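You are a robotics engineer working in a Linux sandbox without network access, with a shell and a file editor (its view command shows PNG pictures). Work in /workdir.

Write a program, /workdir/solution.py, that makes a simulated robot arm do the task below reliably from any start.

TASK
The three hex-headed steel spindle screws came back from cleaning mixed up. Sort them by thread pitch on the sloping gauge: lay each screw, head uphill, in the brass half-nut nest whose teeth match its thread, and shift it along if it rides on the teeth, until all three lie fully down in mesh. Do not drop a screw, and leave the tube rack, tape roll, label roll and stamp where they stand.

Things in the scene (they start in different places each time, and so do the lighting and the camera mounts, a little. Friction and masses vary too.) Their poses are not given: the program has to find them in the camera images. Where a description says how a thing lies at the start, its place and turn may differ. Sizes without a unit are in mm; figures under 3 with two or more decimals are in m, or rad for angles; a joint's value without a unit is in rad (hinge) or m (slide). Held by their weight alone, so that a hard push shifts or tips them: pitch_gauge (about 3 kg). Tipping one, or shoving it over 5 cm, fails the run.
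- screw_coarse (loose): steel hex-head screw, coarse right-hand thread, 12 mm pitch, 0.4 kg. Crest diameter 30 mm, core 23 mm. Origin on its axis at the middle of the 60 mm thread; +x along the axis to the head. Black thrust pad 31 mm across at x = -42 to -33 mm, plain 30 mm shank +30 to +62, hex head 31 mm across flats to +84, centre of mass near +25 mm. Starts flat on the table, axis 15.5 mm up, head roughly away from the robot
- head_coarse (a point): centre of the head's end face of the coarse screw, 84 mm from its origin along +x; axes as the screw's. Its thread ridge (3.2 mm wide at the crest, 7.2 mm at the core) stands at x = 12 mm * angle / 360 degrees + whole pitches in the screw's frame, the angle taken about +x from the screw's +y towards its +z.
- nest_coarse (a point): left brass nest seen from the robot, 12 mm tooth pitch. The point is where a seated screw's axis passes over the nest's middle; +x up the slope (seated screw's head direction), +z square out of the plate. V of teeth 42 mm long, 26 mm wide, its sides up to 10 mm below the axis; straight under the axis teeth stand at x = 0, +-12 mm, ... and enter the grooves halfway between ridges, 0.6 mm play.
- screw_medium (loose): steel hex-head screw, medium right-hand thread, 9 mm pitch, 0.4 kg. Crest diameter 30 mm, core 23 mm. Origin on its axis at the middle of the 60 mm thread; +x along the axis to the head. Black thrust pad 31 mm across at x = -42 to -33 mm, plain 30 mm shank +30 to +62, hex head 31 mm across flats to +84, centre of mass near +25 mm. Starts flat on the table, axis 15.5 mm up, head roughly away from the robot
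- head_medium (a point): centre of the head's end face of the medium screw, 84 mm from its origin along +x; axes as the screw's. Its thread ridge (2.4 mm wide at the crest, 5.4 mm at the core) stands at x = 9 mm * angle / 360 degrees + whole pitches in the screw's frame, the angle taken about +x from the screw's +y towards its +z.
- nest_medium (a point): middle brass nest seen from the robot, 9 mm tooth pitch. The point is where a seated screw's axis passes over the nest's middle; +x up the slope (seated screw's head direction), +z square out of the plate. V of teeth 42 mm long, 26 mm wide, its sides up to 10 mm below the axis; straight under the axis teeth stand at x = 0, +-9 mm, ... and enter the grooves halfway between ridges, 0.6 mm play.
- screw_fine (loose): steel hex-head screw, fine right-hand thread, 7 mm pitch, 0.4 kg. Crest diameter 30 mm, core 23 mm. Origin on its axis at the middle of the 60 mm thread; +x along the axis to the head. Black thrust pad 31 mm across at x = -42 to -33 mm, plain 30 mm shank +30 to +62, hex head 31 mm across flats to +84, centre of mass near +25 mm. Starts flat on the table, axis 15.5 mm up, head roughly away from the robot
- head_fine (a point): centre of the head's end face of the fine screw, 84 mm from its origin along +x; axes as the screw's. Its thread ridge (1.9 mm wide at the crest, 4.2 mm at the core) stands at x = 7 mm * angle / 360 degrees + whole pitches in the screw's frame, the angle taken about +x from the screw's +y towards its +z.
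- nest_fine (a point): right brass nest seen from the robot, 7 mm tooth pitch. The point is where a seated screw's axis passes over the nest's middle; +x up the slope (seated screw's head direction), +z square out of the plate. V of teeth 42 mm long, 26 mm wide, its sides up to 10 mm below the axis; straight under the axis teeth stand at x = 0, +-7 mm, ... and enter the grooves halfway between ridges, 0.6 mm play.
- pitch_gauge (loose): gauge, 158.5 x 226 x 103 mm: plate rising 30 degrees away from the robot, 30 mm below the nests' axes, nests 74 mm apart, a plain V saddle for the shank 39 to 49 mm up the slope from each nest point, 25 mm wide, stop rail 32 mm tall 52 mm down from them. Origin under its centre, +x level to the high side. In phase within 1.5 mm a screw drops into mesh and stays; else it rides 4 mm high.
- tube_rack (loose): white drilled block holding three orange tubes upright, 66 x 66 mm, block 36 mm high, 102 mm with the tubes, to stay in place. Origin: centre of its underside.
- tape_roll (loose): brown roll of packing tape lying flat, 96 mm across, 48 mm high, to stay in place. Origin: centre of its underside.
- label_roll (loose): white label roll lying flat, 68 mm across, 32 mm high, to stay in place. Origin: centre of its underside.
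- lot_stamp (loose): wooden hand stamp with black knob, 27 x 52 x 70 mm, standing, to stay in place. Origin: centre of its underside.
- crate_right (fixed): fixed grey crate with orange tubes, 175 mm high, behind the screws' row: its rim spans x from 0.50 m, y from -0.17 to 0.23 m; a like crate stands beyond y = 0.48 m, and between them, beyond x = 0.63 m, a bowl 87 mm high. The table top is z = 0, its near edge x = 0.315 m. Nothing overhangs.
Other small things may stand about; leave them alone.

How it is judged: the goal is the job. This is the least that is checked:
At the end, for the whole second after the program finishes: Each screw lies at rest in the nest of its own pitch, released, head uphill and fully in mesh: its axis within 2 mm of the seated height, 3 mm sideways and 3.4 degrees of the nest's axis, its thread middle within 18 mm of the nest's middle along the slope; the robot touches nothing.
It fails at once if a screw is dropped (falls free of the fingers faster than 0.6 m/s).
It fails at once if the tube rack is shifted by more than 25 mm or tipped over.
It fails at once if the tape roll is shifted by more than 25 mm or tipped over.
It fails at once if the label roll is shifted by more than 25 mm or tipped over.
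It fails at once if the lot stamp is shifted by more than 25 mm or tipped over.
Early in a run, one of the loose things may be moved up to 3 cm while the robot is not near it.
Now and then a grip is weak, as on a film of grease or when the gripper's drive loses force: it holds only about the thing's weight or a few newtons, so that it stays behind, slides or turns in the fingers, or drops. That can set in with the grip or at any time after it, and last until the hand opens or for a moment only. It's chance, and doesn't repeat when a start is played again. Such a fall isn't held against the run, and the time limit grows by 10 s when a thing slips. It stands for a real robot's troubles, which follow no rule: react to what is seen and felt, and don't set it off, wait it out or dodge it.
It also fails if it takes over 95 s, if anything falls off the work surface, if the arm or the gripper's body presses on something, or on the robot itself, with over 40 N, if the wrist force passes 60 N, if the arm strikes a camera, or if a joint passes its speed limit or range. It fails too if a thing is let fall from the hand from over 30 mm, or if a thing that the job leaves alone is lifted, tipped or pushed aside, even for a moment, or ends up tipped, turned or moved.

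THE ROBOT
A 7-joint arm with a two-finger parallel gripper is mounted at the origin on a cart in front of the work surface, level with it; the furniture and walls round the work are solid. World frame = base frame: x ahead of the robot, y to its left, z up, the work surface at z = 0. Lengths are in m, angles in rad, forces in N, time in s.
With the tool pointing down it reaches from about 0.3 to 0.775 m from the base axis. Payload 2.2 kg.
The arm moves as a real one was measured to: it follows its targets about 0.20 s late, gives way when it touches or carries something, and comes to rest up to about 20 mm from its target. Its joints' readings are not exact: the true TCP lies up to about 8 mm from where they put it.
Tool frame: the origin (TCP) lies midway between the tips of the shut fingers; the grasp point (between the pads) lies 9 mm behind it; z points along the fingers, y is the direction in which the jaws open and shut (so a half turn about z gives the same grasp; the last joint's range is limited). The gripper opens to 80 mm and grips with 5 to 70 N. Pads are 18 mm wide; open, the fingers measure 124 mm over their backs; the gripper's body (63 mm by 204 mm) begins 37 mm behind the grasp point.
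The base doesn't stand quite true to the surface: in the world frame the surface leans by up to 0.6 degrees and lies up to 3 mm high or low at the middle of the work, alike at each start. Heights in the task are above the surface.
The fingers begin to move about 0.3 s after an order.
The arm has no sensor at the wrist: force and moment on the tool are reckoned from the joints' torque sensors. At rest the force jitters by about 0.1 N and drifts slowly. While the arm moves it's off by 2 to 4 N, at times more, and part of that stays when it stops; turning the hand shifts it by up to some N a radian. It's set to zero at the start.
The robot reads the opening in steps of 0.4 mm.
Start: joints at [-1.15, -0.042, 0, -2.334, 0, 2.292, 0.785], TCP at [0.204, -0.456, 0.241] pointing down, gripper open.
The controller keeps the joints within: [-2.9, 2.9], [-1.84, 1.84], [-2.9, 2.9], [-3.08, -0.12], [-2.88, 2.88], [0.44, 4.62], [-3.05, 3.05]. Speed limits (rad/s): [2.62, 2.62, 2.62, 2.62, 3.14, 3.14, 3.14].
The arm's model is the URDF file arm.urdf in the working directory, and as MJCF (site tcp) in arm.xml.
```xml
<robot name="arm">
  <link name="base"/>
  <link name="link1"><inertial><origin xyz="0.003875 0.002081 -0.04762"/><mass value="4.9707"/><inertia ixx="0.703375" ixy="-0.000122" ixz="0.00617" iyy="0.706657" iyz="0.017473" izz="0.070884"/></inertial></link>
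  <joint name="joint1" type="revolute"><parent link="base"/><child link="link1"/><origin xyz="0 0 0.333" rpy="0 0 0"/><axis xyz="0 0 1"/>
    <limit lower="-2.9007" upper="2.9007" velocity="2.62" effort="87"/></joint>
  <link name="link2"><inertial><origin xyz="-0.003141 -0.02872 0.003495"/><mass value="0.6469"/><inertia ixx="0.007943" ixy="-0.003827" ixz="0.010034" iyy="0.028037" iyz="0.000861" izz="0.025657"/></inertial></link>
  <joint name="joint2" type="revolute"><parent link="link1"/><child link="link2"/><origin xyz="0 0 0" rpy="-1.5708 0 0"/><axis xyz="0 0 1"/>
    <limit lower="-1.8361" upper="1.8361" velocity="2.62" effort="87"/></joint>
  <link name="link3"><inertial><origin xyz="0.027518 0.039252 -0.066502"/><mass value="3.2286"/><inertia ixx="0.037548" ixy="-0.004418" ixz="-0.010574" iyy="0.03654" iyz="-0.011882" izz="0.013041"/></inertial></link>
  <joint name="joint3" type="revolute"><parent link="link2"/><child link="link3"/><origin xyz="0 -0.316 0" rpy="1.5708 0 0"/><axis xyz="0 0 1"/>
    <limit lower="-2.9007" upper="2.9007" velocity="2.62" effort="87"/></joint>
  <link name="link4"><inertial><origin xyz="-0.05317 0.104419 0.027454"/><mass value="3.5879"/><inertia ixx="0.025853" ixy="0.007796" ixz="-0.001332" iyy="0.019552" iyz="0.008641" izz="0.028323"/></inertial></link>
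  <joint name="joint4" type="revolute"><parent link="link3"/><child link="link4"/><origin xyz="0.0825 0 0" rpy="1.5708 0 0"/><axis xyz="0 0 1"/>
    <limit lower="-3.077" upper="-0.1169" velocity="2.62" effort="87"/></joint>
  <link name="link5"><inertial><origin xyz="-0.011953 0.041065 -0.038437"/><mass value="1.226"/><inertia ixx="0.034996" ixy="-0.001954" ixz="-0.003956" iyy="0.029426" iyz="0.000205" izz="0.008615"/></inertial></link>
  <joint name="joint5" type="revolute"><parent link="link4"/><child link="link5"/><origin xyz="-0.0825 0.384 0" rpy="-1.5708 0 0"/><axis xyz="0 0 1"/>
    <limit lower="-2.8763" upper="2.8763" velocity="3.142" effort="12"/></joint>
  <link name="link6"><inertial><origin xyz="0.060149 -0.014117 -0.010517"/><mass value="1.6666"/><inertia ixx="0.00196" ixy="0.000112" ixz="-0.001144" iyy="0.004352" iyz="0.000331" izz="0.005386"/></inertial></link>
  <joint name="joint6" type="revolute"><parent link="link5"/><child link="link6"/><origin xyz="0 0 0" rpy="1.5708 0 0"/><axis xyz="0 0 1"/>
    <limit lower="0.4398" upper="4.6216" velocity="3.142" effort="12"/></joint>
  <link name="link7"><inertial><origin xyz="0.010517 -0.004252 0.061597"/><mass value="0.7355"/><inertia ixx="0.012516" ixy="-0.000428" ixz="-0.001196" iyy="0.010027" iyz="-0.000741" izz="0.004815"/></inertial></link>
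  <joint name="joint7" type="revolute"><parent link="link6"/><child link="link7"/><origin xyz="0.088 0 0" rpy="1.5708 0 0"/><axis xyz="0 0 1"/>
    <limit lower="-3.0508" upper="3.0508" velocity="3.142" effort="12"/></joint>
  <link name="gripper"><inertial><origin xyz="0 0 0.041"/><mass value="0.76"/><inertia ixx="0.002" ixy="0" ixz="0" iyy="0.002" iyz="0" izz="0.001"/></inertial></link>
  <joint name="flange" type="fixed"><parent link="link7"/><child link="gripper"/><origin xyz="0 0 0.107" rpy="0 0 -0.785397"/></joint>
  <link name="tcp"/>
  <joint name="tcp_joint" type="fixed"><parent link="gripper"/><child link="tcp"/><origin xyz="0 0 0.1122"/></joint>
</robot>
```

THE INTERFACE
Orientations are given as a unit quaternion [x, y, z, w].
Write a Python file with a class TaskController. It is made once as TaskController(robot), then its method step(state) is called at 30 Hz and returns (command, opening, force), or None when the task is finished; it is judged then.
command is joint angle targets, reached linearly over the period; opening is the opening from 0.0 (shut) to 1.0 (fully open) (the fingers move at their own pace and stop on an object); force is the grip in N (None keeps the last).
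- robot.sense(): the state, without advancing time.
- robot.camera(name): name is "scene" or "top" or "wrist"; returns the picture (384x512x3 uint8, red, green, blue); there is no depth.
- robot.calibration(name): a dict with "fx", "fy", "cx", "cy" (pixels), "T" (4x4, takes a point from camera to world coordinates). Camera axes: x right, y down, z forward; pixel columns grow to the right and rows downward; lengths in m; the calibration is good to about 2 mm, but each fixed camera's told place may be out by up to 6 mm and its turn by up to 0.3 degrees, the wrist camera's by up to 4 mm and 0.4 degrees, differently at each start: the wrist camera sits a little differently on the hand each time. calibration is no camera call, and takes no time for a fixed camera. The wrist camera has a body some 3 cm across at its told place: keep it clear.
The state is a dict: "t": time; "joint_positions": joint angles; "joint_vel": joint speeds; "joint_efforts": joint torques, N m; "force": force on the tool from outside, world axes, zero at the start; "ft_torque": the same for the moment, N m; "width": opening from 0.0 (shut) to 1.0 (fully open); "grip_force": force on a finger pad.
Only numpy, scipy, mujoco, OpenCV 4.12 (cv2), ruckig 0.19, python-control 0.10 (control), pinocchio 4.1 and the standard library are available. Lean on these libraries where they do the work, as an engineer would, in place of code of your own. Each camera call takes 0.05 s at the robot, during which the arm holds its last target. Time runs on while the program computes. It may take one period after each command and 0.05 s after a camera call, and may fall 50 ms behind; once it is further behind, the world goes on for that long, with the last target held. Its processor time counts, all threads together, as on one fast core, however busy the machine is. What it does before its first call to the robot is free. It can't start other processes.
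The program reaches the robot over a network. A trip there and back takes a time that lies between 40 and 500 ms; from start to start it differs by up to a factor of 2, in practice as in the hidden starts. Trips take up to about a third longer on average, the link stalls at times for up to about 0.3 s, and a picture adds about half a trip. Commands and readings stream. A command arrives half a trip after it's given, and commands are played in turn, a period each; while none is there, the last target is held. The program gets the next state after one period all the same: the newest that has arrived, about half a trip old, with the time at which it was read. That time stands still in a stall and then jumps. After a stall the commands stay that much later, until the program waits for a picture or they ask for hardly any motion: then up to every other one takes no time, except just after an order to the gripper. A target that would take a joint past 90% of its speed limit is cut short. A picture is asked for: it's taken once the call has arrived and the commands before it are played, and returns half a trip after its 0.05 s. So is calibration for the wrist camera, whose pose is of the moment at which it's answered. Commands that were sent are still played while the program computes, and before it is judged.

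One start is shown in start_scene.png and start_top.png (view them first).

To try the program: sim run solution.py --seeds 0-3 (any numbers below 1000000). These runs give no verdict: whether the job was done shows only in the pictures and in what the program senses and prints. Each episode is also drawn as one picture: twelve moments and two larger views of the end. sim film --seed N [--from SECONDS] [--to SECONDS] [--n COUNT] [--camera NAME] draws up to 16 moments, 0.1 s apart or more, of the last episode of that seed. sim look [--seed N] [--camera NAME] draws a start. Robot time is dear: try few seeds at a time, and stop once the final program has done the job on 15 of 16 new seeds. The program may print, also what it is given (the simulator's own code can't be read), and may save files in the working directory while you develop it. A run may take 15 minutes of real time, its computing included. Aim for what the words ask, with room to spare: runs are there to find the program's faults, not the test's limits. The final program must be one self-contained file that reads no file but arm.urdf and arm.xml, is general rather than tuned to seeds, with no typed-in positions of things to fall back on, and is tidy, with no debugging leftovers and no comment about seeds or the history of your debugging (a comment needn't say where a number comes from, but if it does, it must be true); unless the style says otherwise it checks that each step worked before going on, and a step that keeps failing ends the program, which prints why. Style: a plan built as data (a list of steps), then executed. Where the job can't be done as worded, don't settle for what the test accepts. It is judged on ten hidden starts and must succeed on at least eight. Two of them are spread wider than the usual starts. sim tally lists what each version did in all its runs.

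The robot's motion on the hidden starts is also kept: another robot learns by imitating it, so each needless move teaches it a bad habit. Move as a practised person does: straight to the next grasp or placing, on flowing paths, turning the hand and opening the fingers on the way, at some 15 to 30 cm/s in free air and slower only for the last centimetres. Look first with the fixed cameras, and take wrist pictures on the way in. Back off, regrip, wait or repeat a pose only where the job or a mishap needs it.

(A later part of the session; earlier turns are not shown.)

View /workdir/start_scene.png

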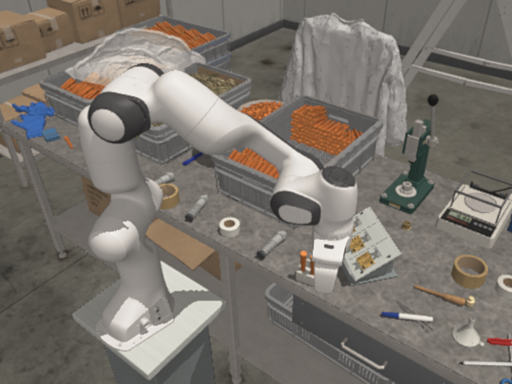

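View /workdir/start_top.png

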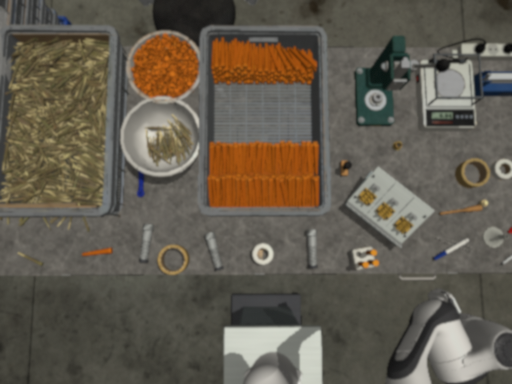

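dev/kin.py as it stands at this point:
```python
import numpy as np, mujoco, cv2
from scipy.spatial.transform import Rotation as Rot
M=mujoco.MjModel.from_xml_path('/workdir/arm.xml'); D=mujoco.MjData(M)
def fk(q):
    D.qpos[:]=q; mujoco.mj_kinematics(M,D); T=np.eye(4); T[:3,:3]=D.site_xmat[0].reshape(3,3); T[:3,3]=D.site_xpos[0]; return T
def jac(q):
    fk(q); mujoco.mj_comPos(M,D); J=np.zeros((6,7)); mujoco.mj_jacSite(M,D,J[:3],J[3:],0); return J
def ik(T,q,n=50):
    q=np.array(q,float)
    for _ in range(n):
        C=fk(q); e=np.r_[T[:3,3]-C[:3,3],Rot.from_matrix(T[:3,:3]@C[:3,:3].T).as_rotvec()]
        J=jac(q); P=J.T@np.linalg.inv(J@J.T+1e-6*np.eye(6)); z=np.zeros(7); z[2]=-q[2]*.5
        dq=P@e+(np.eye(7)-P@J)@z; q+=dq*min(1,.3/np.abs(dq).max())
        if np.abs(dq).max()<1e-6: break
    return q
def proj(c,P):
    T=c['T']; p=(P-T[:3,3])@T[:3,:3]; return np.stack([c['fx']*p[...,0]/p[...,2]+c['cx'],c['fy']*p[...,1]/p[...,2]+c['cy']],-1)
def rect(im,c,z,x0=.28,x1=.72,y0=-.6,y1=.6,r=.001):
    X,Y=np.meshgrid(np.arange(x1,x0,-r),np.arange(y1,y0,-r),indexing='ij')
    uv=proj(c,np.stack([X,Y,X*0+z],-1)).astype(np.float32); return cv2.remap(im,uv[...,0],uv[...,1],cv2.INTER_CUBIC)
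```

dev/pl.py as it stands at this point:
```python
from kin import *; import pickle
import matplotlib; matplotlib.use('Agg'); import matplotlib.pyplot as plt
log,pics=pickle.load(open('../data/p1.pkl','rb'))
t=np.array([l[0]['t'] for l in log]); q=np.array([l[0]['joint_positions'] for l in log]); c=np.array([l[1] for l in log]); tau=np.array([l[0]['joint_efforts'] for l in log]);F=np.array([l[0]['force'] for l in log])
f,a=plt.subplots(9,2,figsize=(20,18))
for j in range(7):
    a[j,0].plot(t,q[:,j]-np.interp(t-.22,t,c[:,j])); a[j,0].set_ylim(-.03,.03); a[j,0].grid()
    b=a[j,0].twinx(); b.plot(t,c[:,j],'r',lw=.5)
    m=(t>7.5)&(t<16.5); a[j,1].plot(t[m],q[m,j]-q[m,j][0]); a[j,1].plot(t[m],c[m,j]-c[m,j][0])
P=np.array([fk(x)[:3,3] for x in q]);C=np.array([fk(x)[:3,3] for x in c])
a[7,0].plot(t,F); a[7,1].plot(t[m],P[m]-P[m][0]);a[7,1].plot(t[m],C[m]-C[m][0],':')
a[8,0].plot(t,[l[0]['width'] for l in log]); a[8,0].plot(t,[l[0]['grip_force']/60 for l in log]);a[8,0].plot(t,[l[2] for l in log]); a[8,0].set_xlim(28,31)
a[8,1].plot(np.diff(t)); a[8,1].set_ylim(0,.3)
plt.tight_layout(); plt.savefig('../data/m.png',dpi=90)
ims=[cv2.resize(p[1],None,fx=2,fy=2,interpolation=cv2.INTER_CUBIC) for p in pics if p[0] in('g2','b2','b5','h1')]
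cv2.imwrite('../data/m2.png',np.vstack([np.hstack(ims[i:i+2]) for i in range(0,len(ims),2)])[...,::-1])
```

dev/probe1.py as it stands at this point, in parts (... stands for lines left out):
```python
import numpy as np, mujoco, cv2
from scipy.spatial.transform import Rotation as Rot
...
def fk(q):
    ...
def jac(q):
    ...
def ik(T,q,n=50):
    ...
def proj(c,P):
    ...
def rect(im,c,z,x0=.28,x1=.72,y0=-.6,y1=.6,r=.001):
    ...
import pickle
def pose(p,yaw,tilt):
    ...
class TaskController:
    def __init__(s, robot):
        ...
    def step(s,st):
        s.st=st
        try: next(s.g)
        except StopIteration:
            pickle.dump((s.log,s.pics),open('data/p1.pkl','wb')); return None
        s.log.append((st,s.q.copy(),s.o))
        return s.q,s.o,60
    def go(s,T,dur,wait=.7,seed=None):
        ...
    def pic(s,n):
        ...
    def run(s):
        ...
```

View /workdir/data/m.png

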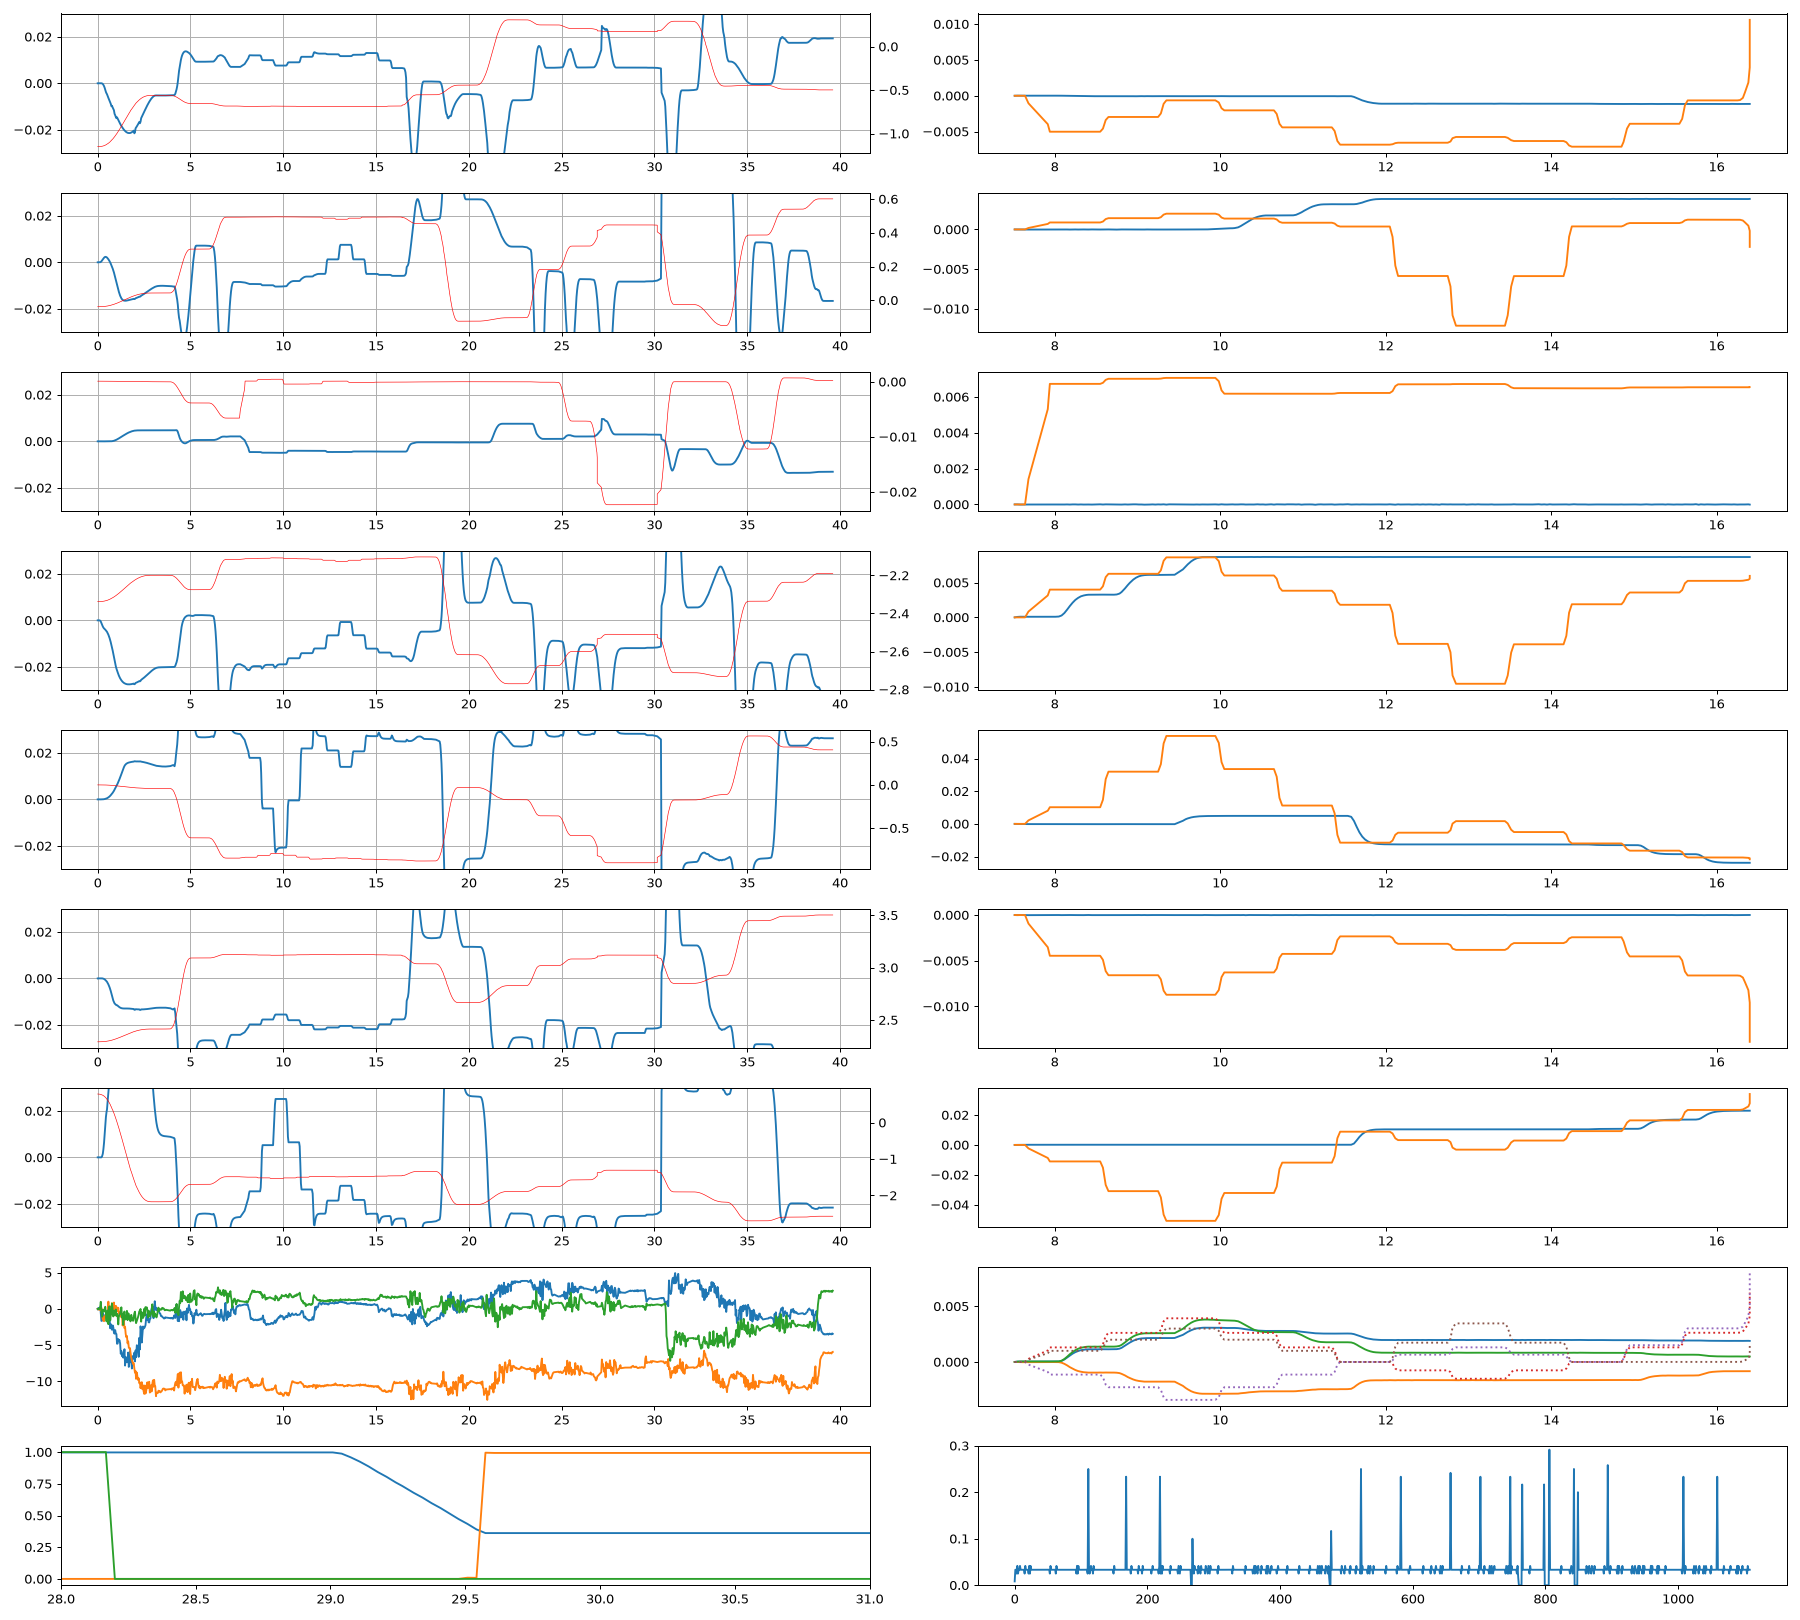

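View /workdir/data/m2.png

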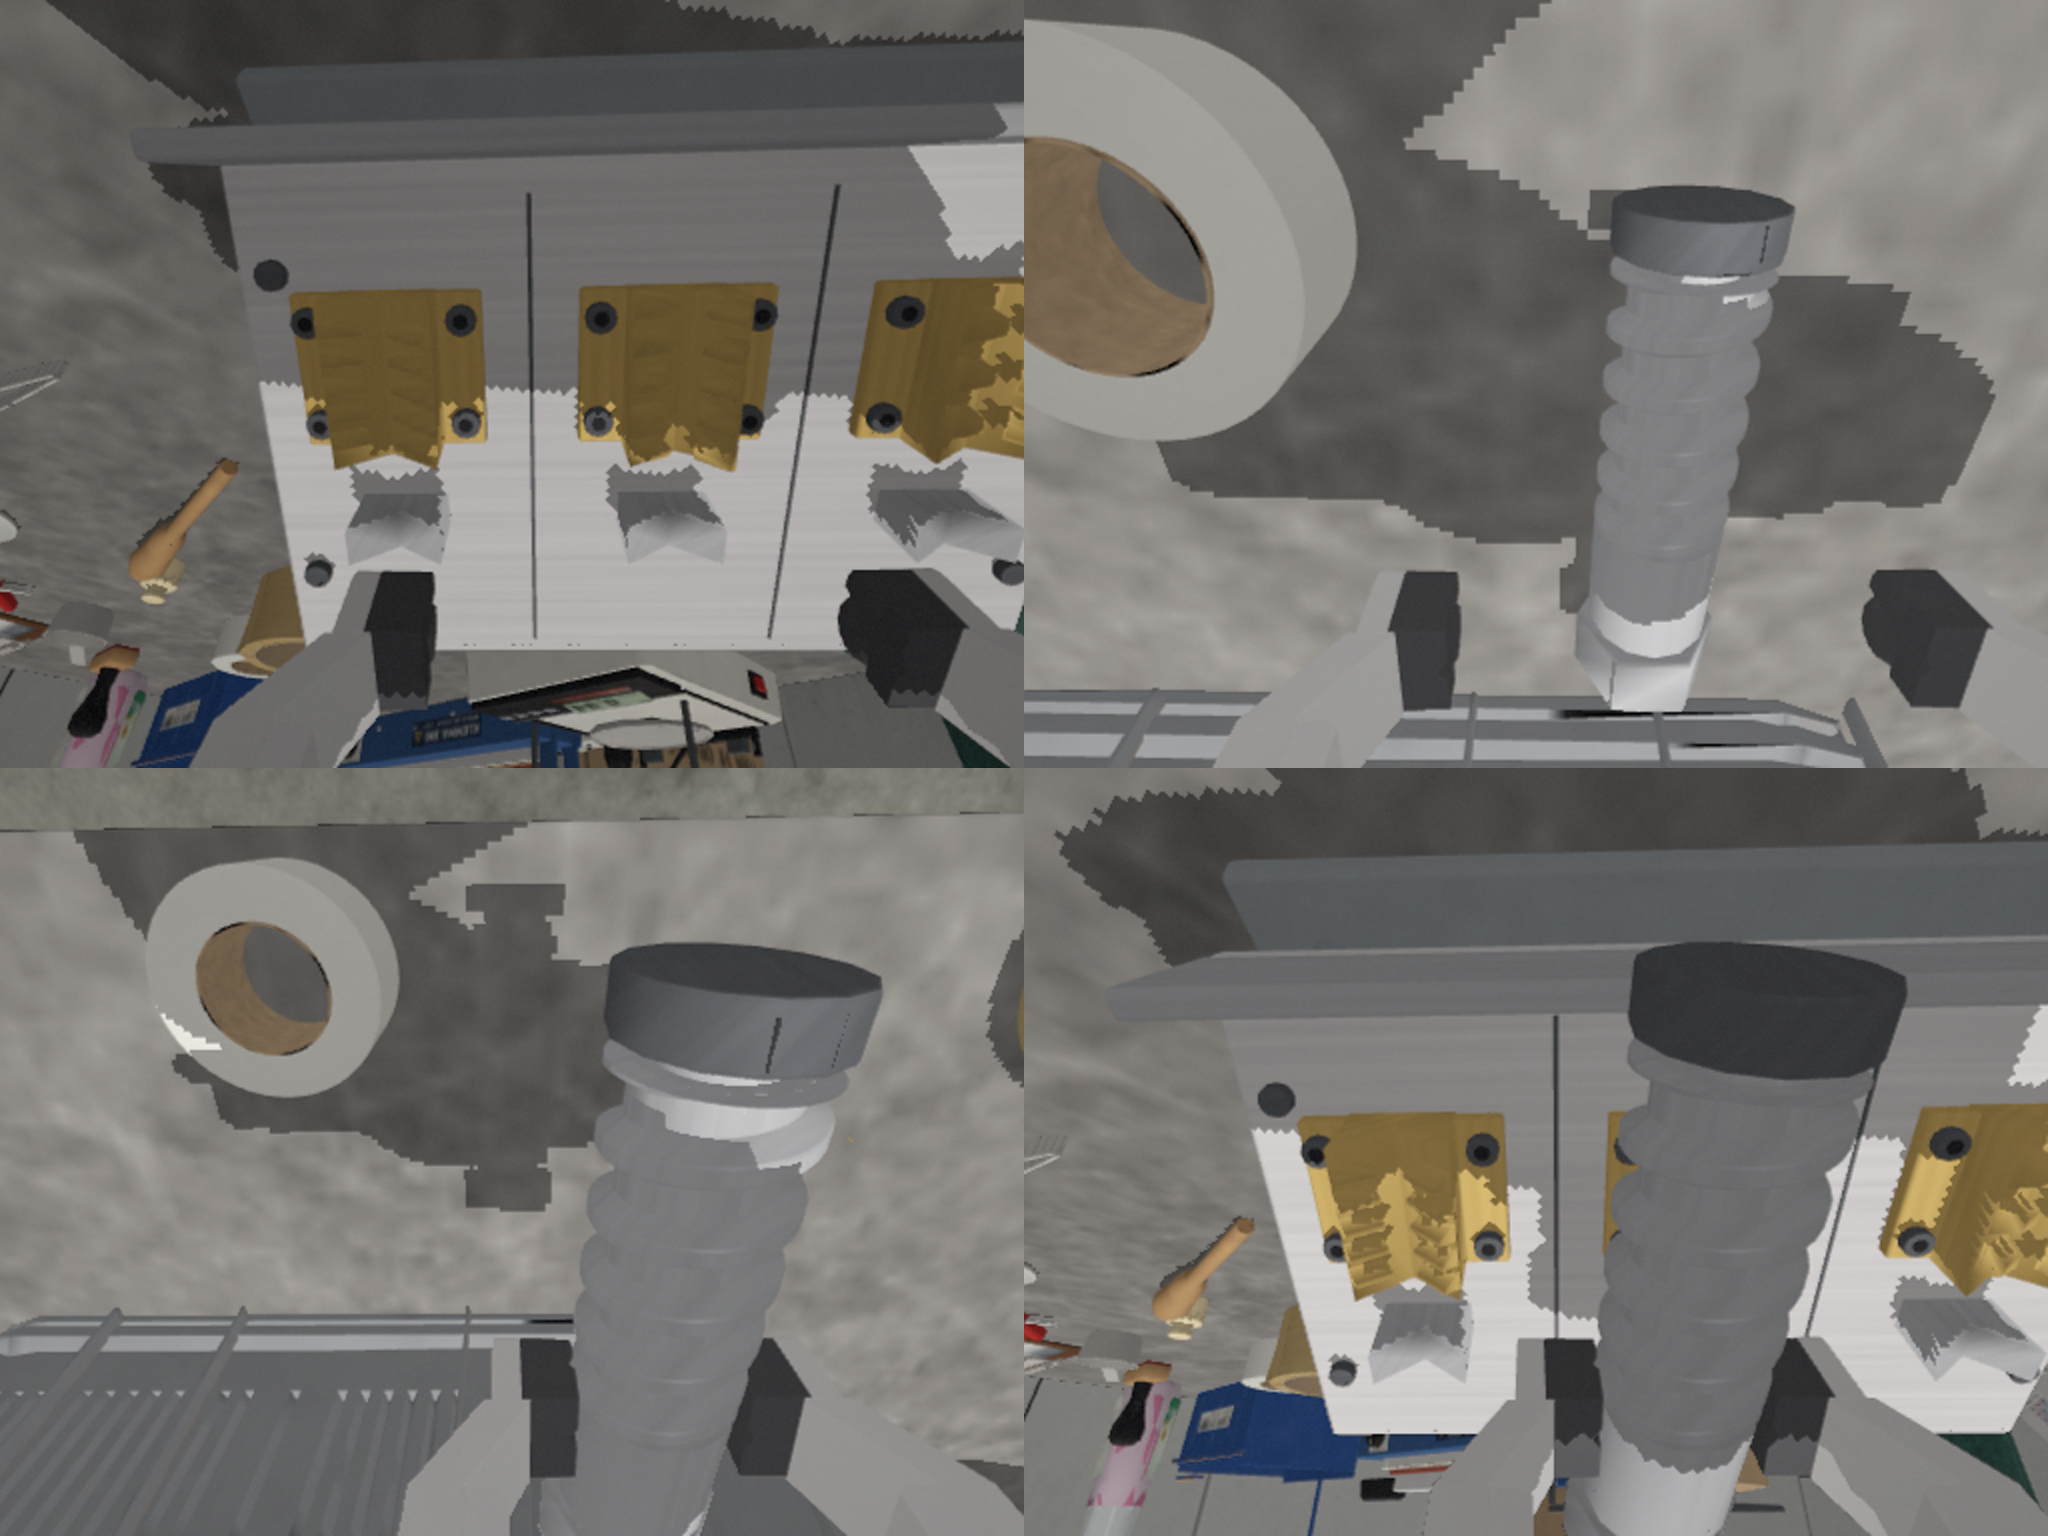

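```bash
cd /workdir/dev; cat > id1.py <<'E'
from kin import *; import pickle
import matplotlib; matplotlib.use('Agg'); import matplotlib.pyplot as plt
np.set_printoptions(precision=3,suppress=True,linewidth=150)
log,pics=pickle.load(open('../data/p1.pkl','rb'))
t=np.array([l[0]['t'] for l in log]); q=np.array([l[0]['joint_positions'] for l in log]); v=np.array([l[0]['joint_vel'] for l in log]); c=np.array([l[1] for l in log]); tau=np.array([l[0]['joint_efforts'] for l in log])
Kq=np.array([40,30,50,25,35,25,10.]);Kx=np.array([750,750,750,15,15,15.]);Dq=np.array([4,6,5,5,3,2,1.]);Dx=np.array([37,37,37,2,2,2.])
f,a=plt.subplots(7,2,figsize=(20,16))
for off,col in ((0.1122,'b'),(0,'r')):
  out=[]
  for i in range(len(t)):
    J=jac(q[i]); z=fk(q[i])[:3,2]; J[:3]+=np.cross(J[3:].T,-z*off).T
    cc=np.array([np.interp(t[i]-.1,t,c[:,j]) for j in range(7)])
    out.append((J.T@(Kx[:,None]*J)+np.diag(Kq))@(cc-q[i])-(J.T@(Dx[:,None]*J)+np.diag(Dq))@v[i])
  out=np.array(out)
  for j in range(7):
    a[j,0].plot(t,out[:,j],col,lw=.7); a[j,0].set_ylim(-4,4); a[j,0].grid(True)
    m=t<28; a[j,1].plot(v[m,j],out[m,j],col+'.',ms=2); a[j,1].set_ylim(-4,4);a[j,1].set_xlim(-.6,.6); a[j,1].grid(True)
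plt.tight_layout(); plt.savefig('../data/m.png',dpi=90)
E
python3 id1.py
```

View /workdir/data/m.png

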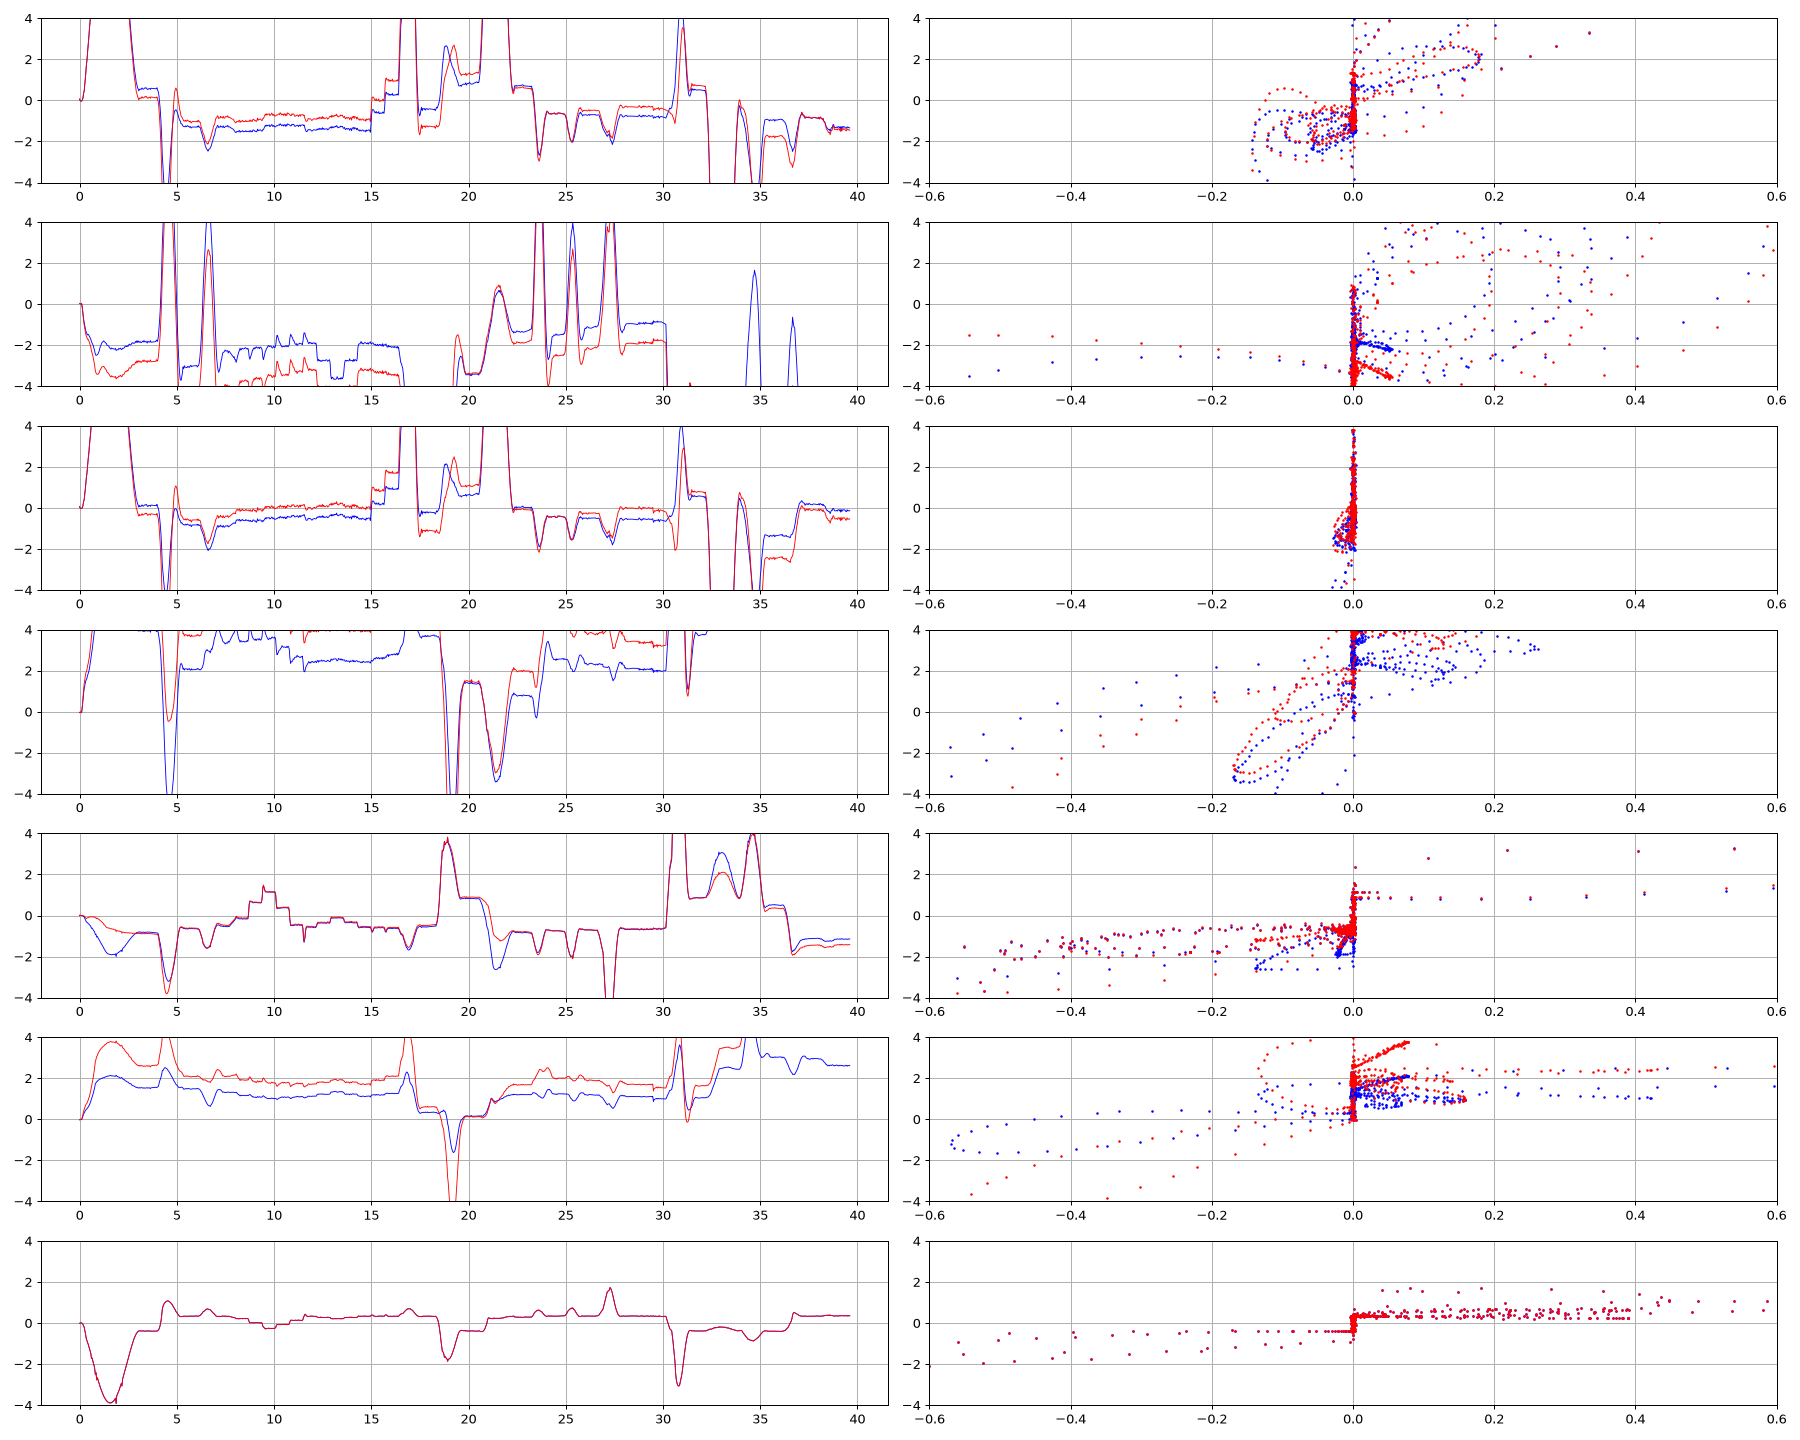

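```bash
cd /workdir; sed -n '1,/^    def pic/p' dev/probe1.py | head -n -1 | sed "s#open('data/p1.pkl','wb')#open('data/p2_%d.pkl'%len([f for f in __import__('os').listdir('data') if f.startswith('p2_')]),'wb')#" > dev/probe2.py; cat >> dev/probe2.py <<'E'
    def wig(s,dur,amp,rng):
        q0=s.q.copy(); f=rng.uniform(.15,.7,(2,7)); ph=rng.uniform(0,6.28,(2,7)); A=amp*np.array([1,.7,1,.8,2,1.6,2.5])
        for i in range(int(dur*30)):
            t=i/30; w=min(1,t/.7,(dur-t)/.7); w=w*w*(3-2*w)
            s.q=q0+w*A*np.sin(2*np.pi*f*t+ph).sum(0); yield
    def run(s):
        rng=np.random.default_rng(1)
        yield from s.go(pose([.48,-.33,.28],-35,32),2.8,.2,seed=np.array([-.6,0,0,-2.2,0,2.3,-2.2]))
        yield from s.wig(7,.04,rng); yield from s.wig(6,.015,rng)
        yield from s.go(pose([.38,.2,.27],10,5),2.2,.2,seed=np.array([.5,0,0,-2.2,0,2.3,-2.]))
        yield from s.wig(7,.035,rng)
E
sim run dev/probe2.py --seeds 1-2
```

```text
seed 1: ran (26.72 s)
  peaks (forces smoothed over 0.04 s; joint_speed as a share of its limit): {'wrist_N': 1.15, 'joint_speed': 0.64}
seed 2: ran (26.87 s)
  peaks (forces smoothed over 0.04 s; joint_speed as a share of its limit): {'wrist_N': 1.15, 'joint_speed': 0.64}
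seed 1 drawn, picture: /workdir/pics/film_4_1.png
seed 2 drawn, picture: /workdir/pics/film_4_2.png
2 run
```

```bash
cd /workdir/dev; ls ../data; cat > id2.py <<'E'
from kin import *; import pickle,sys
np.set_printoptions(precision=3,suppress=True,linewidth=170)
from scipy.optimize import least_squares
def load(fn):
    log,_=pickle.load(open(fn,'rb'))
    t=np.array([l[0]['t'] for l in log]); q=np.array([l[0]['joint_positions'] for l in log]); v=np.array([l[0]['joint_vel'] for l in log]); c=np.array([l[1] for l in log])
    return t,q,v,c
for fn in sys.argv[1:]:
  t,q,v,c=load(fn); tc=np.arange(len(t))/30; print(fn,'lag of state',np.percentile(tc-t,[1,10,50,90,99]))
  _,u=np.unique(t,return_index=True); t,q,v=t[u],q[u],v[u]; acc=np.gradient(v,t,axis=0)
  for off in (0,.06,.1122):
   best=None
   pre=[]
   for i in range(len(t)):
      J=jac(q[i]); T=fk(q[i]); J0=J.copy(); J[:3]+=np.cross(J[3:].T,-T[:3,2]*off).T
      D.qvel[:]=v[i]; mujoco.mj_forward(M,D); r=np.zeros(7); D.qacc[:]=acc[i]; mujoco.mj_mulM(M,D,r,acc[i]); 
      g=np.array([0,0,9.81]); G=[J0[:3].T@g]+[J0[3:].T@np.cross(T[:3,k],g) for k in range(3)]
      pre.append((J[:3].T@J[:3],J[3:].T@J[3:],r,np.array(G).T))
   for dl in np.arange(0,.3,.01):
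    A=[];b=[]
    for i in range(5,len(t)-5):
      Jt,Jr,r,G=pre[i]; e=np.array([np.interp(t[i]-dl,tc,c[:,j]) for j in range(7)])-q[i]
      row=np.hstack([np.diag(e),(Jt@e)[:,None],(Jr@e)[:,None],-np.diag(v[i]),-(Jt@v[i])[:,None],-(Jr@v[i])[:,None],-np.diag(np.sign(v[i])),-G,-np.eye(7)])
      m=(np.abs(v[i-1:i+2]).min(0)>.012)&(np.sign(v[i-1])==np.sign(v[i+1])); A.append(row[m]); b.append(r[m])
    A=np.vstack(A);b=np.concatenate(b); fix=[0,1,2,3,4,5,6]; K=np.array([40,30,50,25,35,25,10.])
    b2=b-A[:,fix]@K; A2=A[:,7:]; x=np.linalg.lstsq(A2,b2,rcond=None)[0]; res=np.std(A2@x-b2)
    if best is None or res<best[0]: best=(res,dl,x,np.linalg.lstsq(A,b,rcond=None)[0])
   res,dl,x,y=best; print(off,'res',res,'dl',dl,'Kx',x[:2],'D',x[2:9],x[9:11],'\n  fc',x[11:18],'load',x[18:22],'bias',x[22:], '\n free',y[:9])
E
python3 id2.py ../data/p2_*.pkl
```

```text
m.png
m2.png
p0_0.pkl
p1.pkl
p2_0.pkl
p2_1.pkl
../data/p2_0.pkl lag of state [0.017 0.017 0.017 0.025 0.025]
0 res 0.15988132322789317 dl 0.11 Kx [241.217   9.518] D [5.567 6.391 6.184 6.938 4.038 3.217 1.532] [25.571  1.363] 
  fc [0.589 0.692 0.573 0.626 0.763 0.612 0.268] load [ 0.155  0.017 -0.008  0.068] bias [-0.08  -0.59   0.029  0.561  0.074  0.276  0.001] 
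 free [ 34.497  32.052  27.515  10.371  16.437  25.759   3.651 255.165   7.471]
0.06 res 0.11479353935277095 dl 0.12 Kx [330.823  11.927] D [5.326 6.987 5.854 6.906 3.662 2.858 1.406] [31.367  1.62 ] 
  fc [0.726 0.829 0.678 0.743 0.789 0.604 0.308] load [ 0.29   0.01  -0.012  0.038] bias [-0.092 -0.204  0.037  0.203  0.099  0.168  0.013] 
 free [ 36.468  31.746  39.72   14.008  24.134  28.028   5.799 339.377  10.186]
0.1122 res 0.08374661963677249 dl 0.12 Kx [364.85   13.142] D [5.623 8.094 6.051 6.824 3.634 2.711 1.379] [32.9    1.804] 
  fc [0.784 0.857 0.734 0.752 0.809 0.585 0.328] load [ 0.383  0.004 -0.011 -0.003] bias [-0.088  0.163  0.053 -0.191  0.095  0.084  0.014] 
 free [ 37.458  26.969  46.487  16.929  28.598  23.25    6.976 370.327  12.054]
../data/p2_1.pkl lag of state [0.017 0.017 0.017 0.025 0.025]
0 res 0.3532870071318405 dl 0.1 Kx [85.693 -3.245] D [ 6.827  6.709 12.481  8.388  6.4    3.708  1.772] [ 6.779 -0.682] 
  fc [0.4   0.469 0.256 0.369 0.561 0.487 0.125] load [0.023 0.019 0.005 0.035] bias [-0.098 -0.53   0.061  0.388  0.004  0.137 -0.046] 
 free [ 31.487  27.182  15.767   3.631  -0.161   3.924   1.338 103.336  -0.905]
0.06 res 0.34284186474071926 dl 0.1 Kx [106.036  -3.694] D [ 7.084  7.091 12.611  8.339  6.406  3.66   1.771] [ 7.995 -0.755] 
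  fc [0.439 0.495 0.295 0.407 0.555 0.467 0.116] load [0.081 0.016 0.005 0.016] bias [-0.105 -0.295  0.069  0.17   0.004  0.067 -0.048] 
 free [ 30.187  24.412  14.159   2.48    1.116   4.509   1.751 126.141  -1.418]
0.1122 res 0.33753591702326213 dl 0.1 Kx [117.951  -3.99 ] D [ 7.297  7.545 12.712  8.167  6.406  3.596  1.767] [ 8.172 -0.802] 
  fc [0.465 0.504 0.323 0.425 0.555 0.452 0.11 ] load [ 0.127  0.012  0.006 -0.002] bias [-0.108 -0.092  0.077 -0.03   0.002  0.011 -0.05 ] 
 free [ 30.279  21.864  12.445   2.334   2.136   4.712   2.029 140.327  -1.768]
```

```bash
cd /workdir/dev; cat > id3.py <<'E'
from kin import *; import pickle,sys
import matplotlib; matplotlib.use('Agg'); import matplotlib.pyplot as plt
np.set_printoptions(precision=3,suppress=True,linewidth=170)
from scipy.optimize import least_squares
Kq=np.array([40,30,50,25,35,25,10.]);Dq=np.array([4,6,5,5,3,2,1.])
f,ax=plt.subplots(7,2,figsize=(20,14))
for k,(fn,t0,t1) in enumerate((('../data/p2_0.pkl',0,30),('../data/p2_1.pkl',0,30))):
  log,_=pickle.load(open(fn,'rb'))
  t=np.array([l[0]['t'] for l in log]); q=np.array([l[0]['joint_positions'] for l in log]); v=np.array([l[0]['joint_vel'] for l in log]); c=np.array([l[1] for l in log])
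  tc=np.arange(len(t))/30; st=tc[np.where(tc-t>.06)[0]]; print('stalls',st)
  if len(st) and st[0]>8: t1=st[0]
  elif len(st): t0=st[st<8][-1]+.5
  _,u=np.unique(t,return_index=True); t,q,v=t[u],q[u],v[u]; acc=np.gradient(v,t,axis=0)
  Ks=[];R=[];Gs=[];Ds=[];Gr=[]
  for i in range(len(t)):
      J=jac(q[i]); T=fk(q[i]); J0=J.copy(); J[:3]+=np.cross(J[3:].T,-T[:3,2]*.1122).T
      D.qvel[:]=0; mujoco.mj_forward(M,D); Gr.append(D.qfrc_bias.copy()); r=np.zeros(7); mujoco.mj_mulM(M,D,r,acc[i]); R.append(r)
      g=np.array([0,0,9.81]); Gs.append(np.array([J0[:3].T@g]+[J0[3:].T@np.cross(T[:3,k],g) for k in range(3)]).T)
      Ks.append((J[:3].T@J[:3],J[3:].T@J[3:]))
  Ks=np.array(Ks);R=np.array(R);Gs=np.array(Gs);Gr=np.array(Gr)
  av=np.abs(v); m=(av>.012)&(np.roll(v,1,0)*v>1e-4)&(np.roll(v,-1,0)*v>1e-4)&((t>t0)&(t<t1))[:,None]
  def res(x):
    e=np.array([np.interp(t-x[0],tc,c[:,j]) for j in range(7)]).T-q
    mv=lambda A,b:np.einsum('nij,nj->ni',A,b)
    return e*Kq+mv(Ks[:,0],x[1]*e-x[3]*v)+mv(Ks[:,1],x[2]*e-x[4]*v)-(Dq+x[5:12])*v-x[12:19]*np.sign(v)-Gs@x[19:23]-x[23:30]-R*x[30]
  r=least_squares(lambda x:res(x)[m],np.r_[.12,400,15,37,2,np.zeros(7),np.ones(7)*.7,np.zeros(11),1],loss='soft_l1',f_scale=.05,x_scale='jac'); x=r.x
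  print(x[:5],'visc',x[5:12],'\n fc',x[12:19],'load',x[19:23],'bias',x[23:],np.std(r.fun))
  E=res(x)
  for j in range(7): ax[j,k].plot(t,E[:,j]+x[12+j]*np.sign(v[:,j]),lw=.6); ax[j,k].plot(t[m[:,j]],E[m[:,j],j],'r.',ms=2); ax[j,k].set_ylim(-1.5,1.5); ax[j,k].grid()
plt.tight_layout(); plt.savefig('../data/m.png',dpi=90)
E
python3 id3.py
```

View /workdir/data/m.png

```text
stalls []
[  0.129 329.351  12.869  26.548   1.636] visc [1.227 1.643 0.468 1.39  0.34  0.482 0.274] 
 fc [0.759 0.83  0.713 0.695 0.804 0.585 0.331] load [ 0.373  0.004 -0.007 -0.001] bias [-0.091  0.262  0.043 -0.269  0.069  0.049 -0.001  0.806] 0.08074810423204254
stalls [19.033 19.067 19.1   19.133]
[  0.131 354.107  13.729  28.551   1.726] visc [1.065 1.716 0.634 1.408 0.227 0.37  0.237] 
 fc [0.788 0.908 0.715 0.725 0.816 0.595 0.343] load [ 0.458  0.006 -0.003  0.002] bias [-0.135  0.631 -0.016 -0.598  0.041 -0.057 -0.013  0.817] 0.06860065888437866
```

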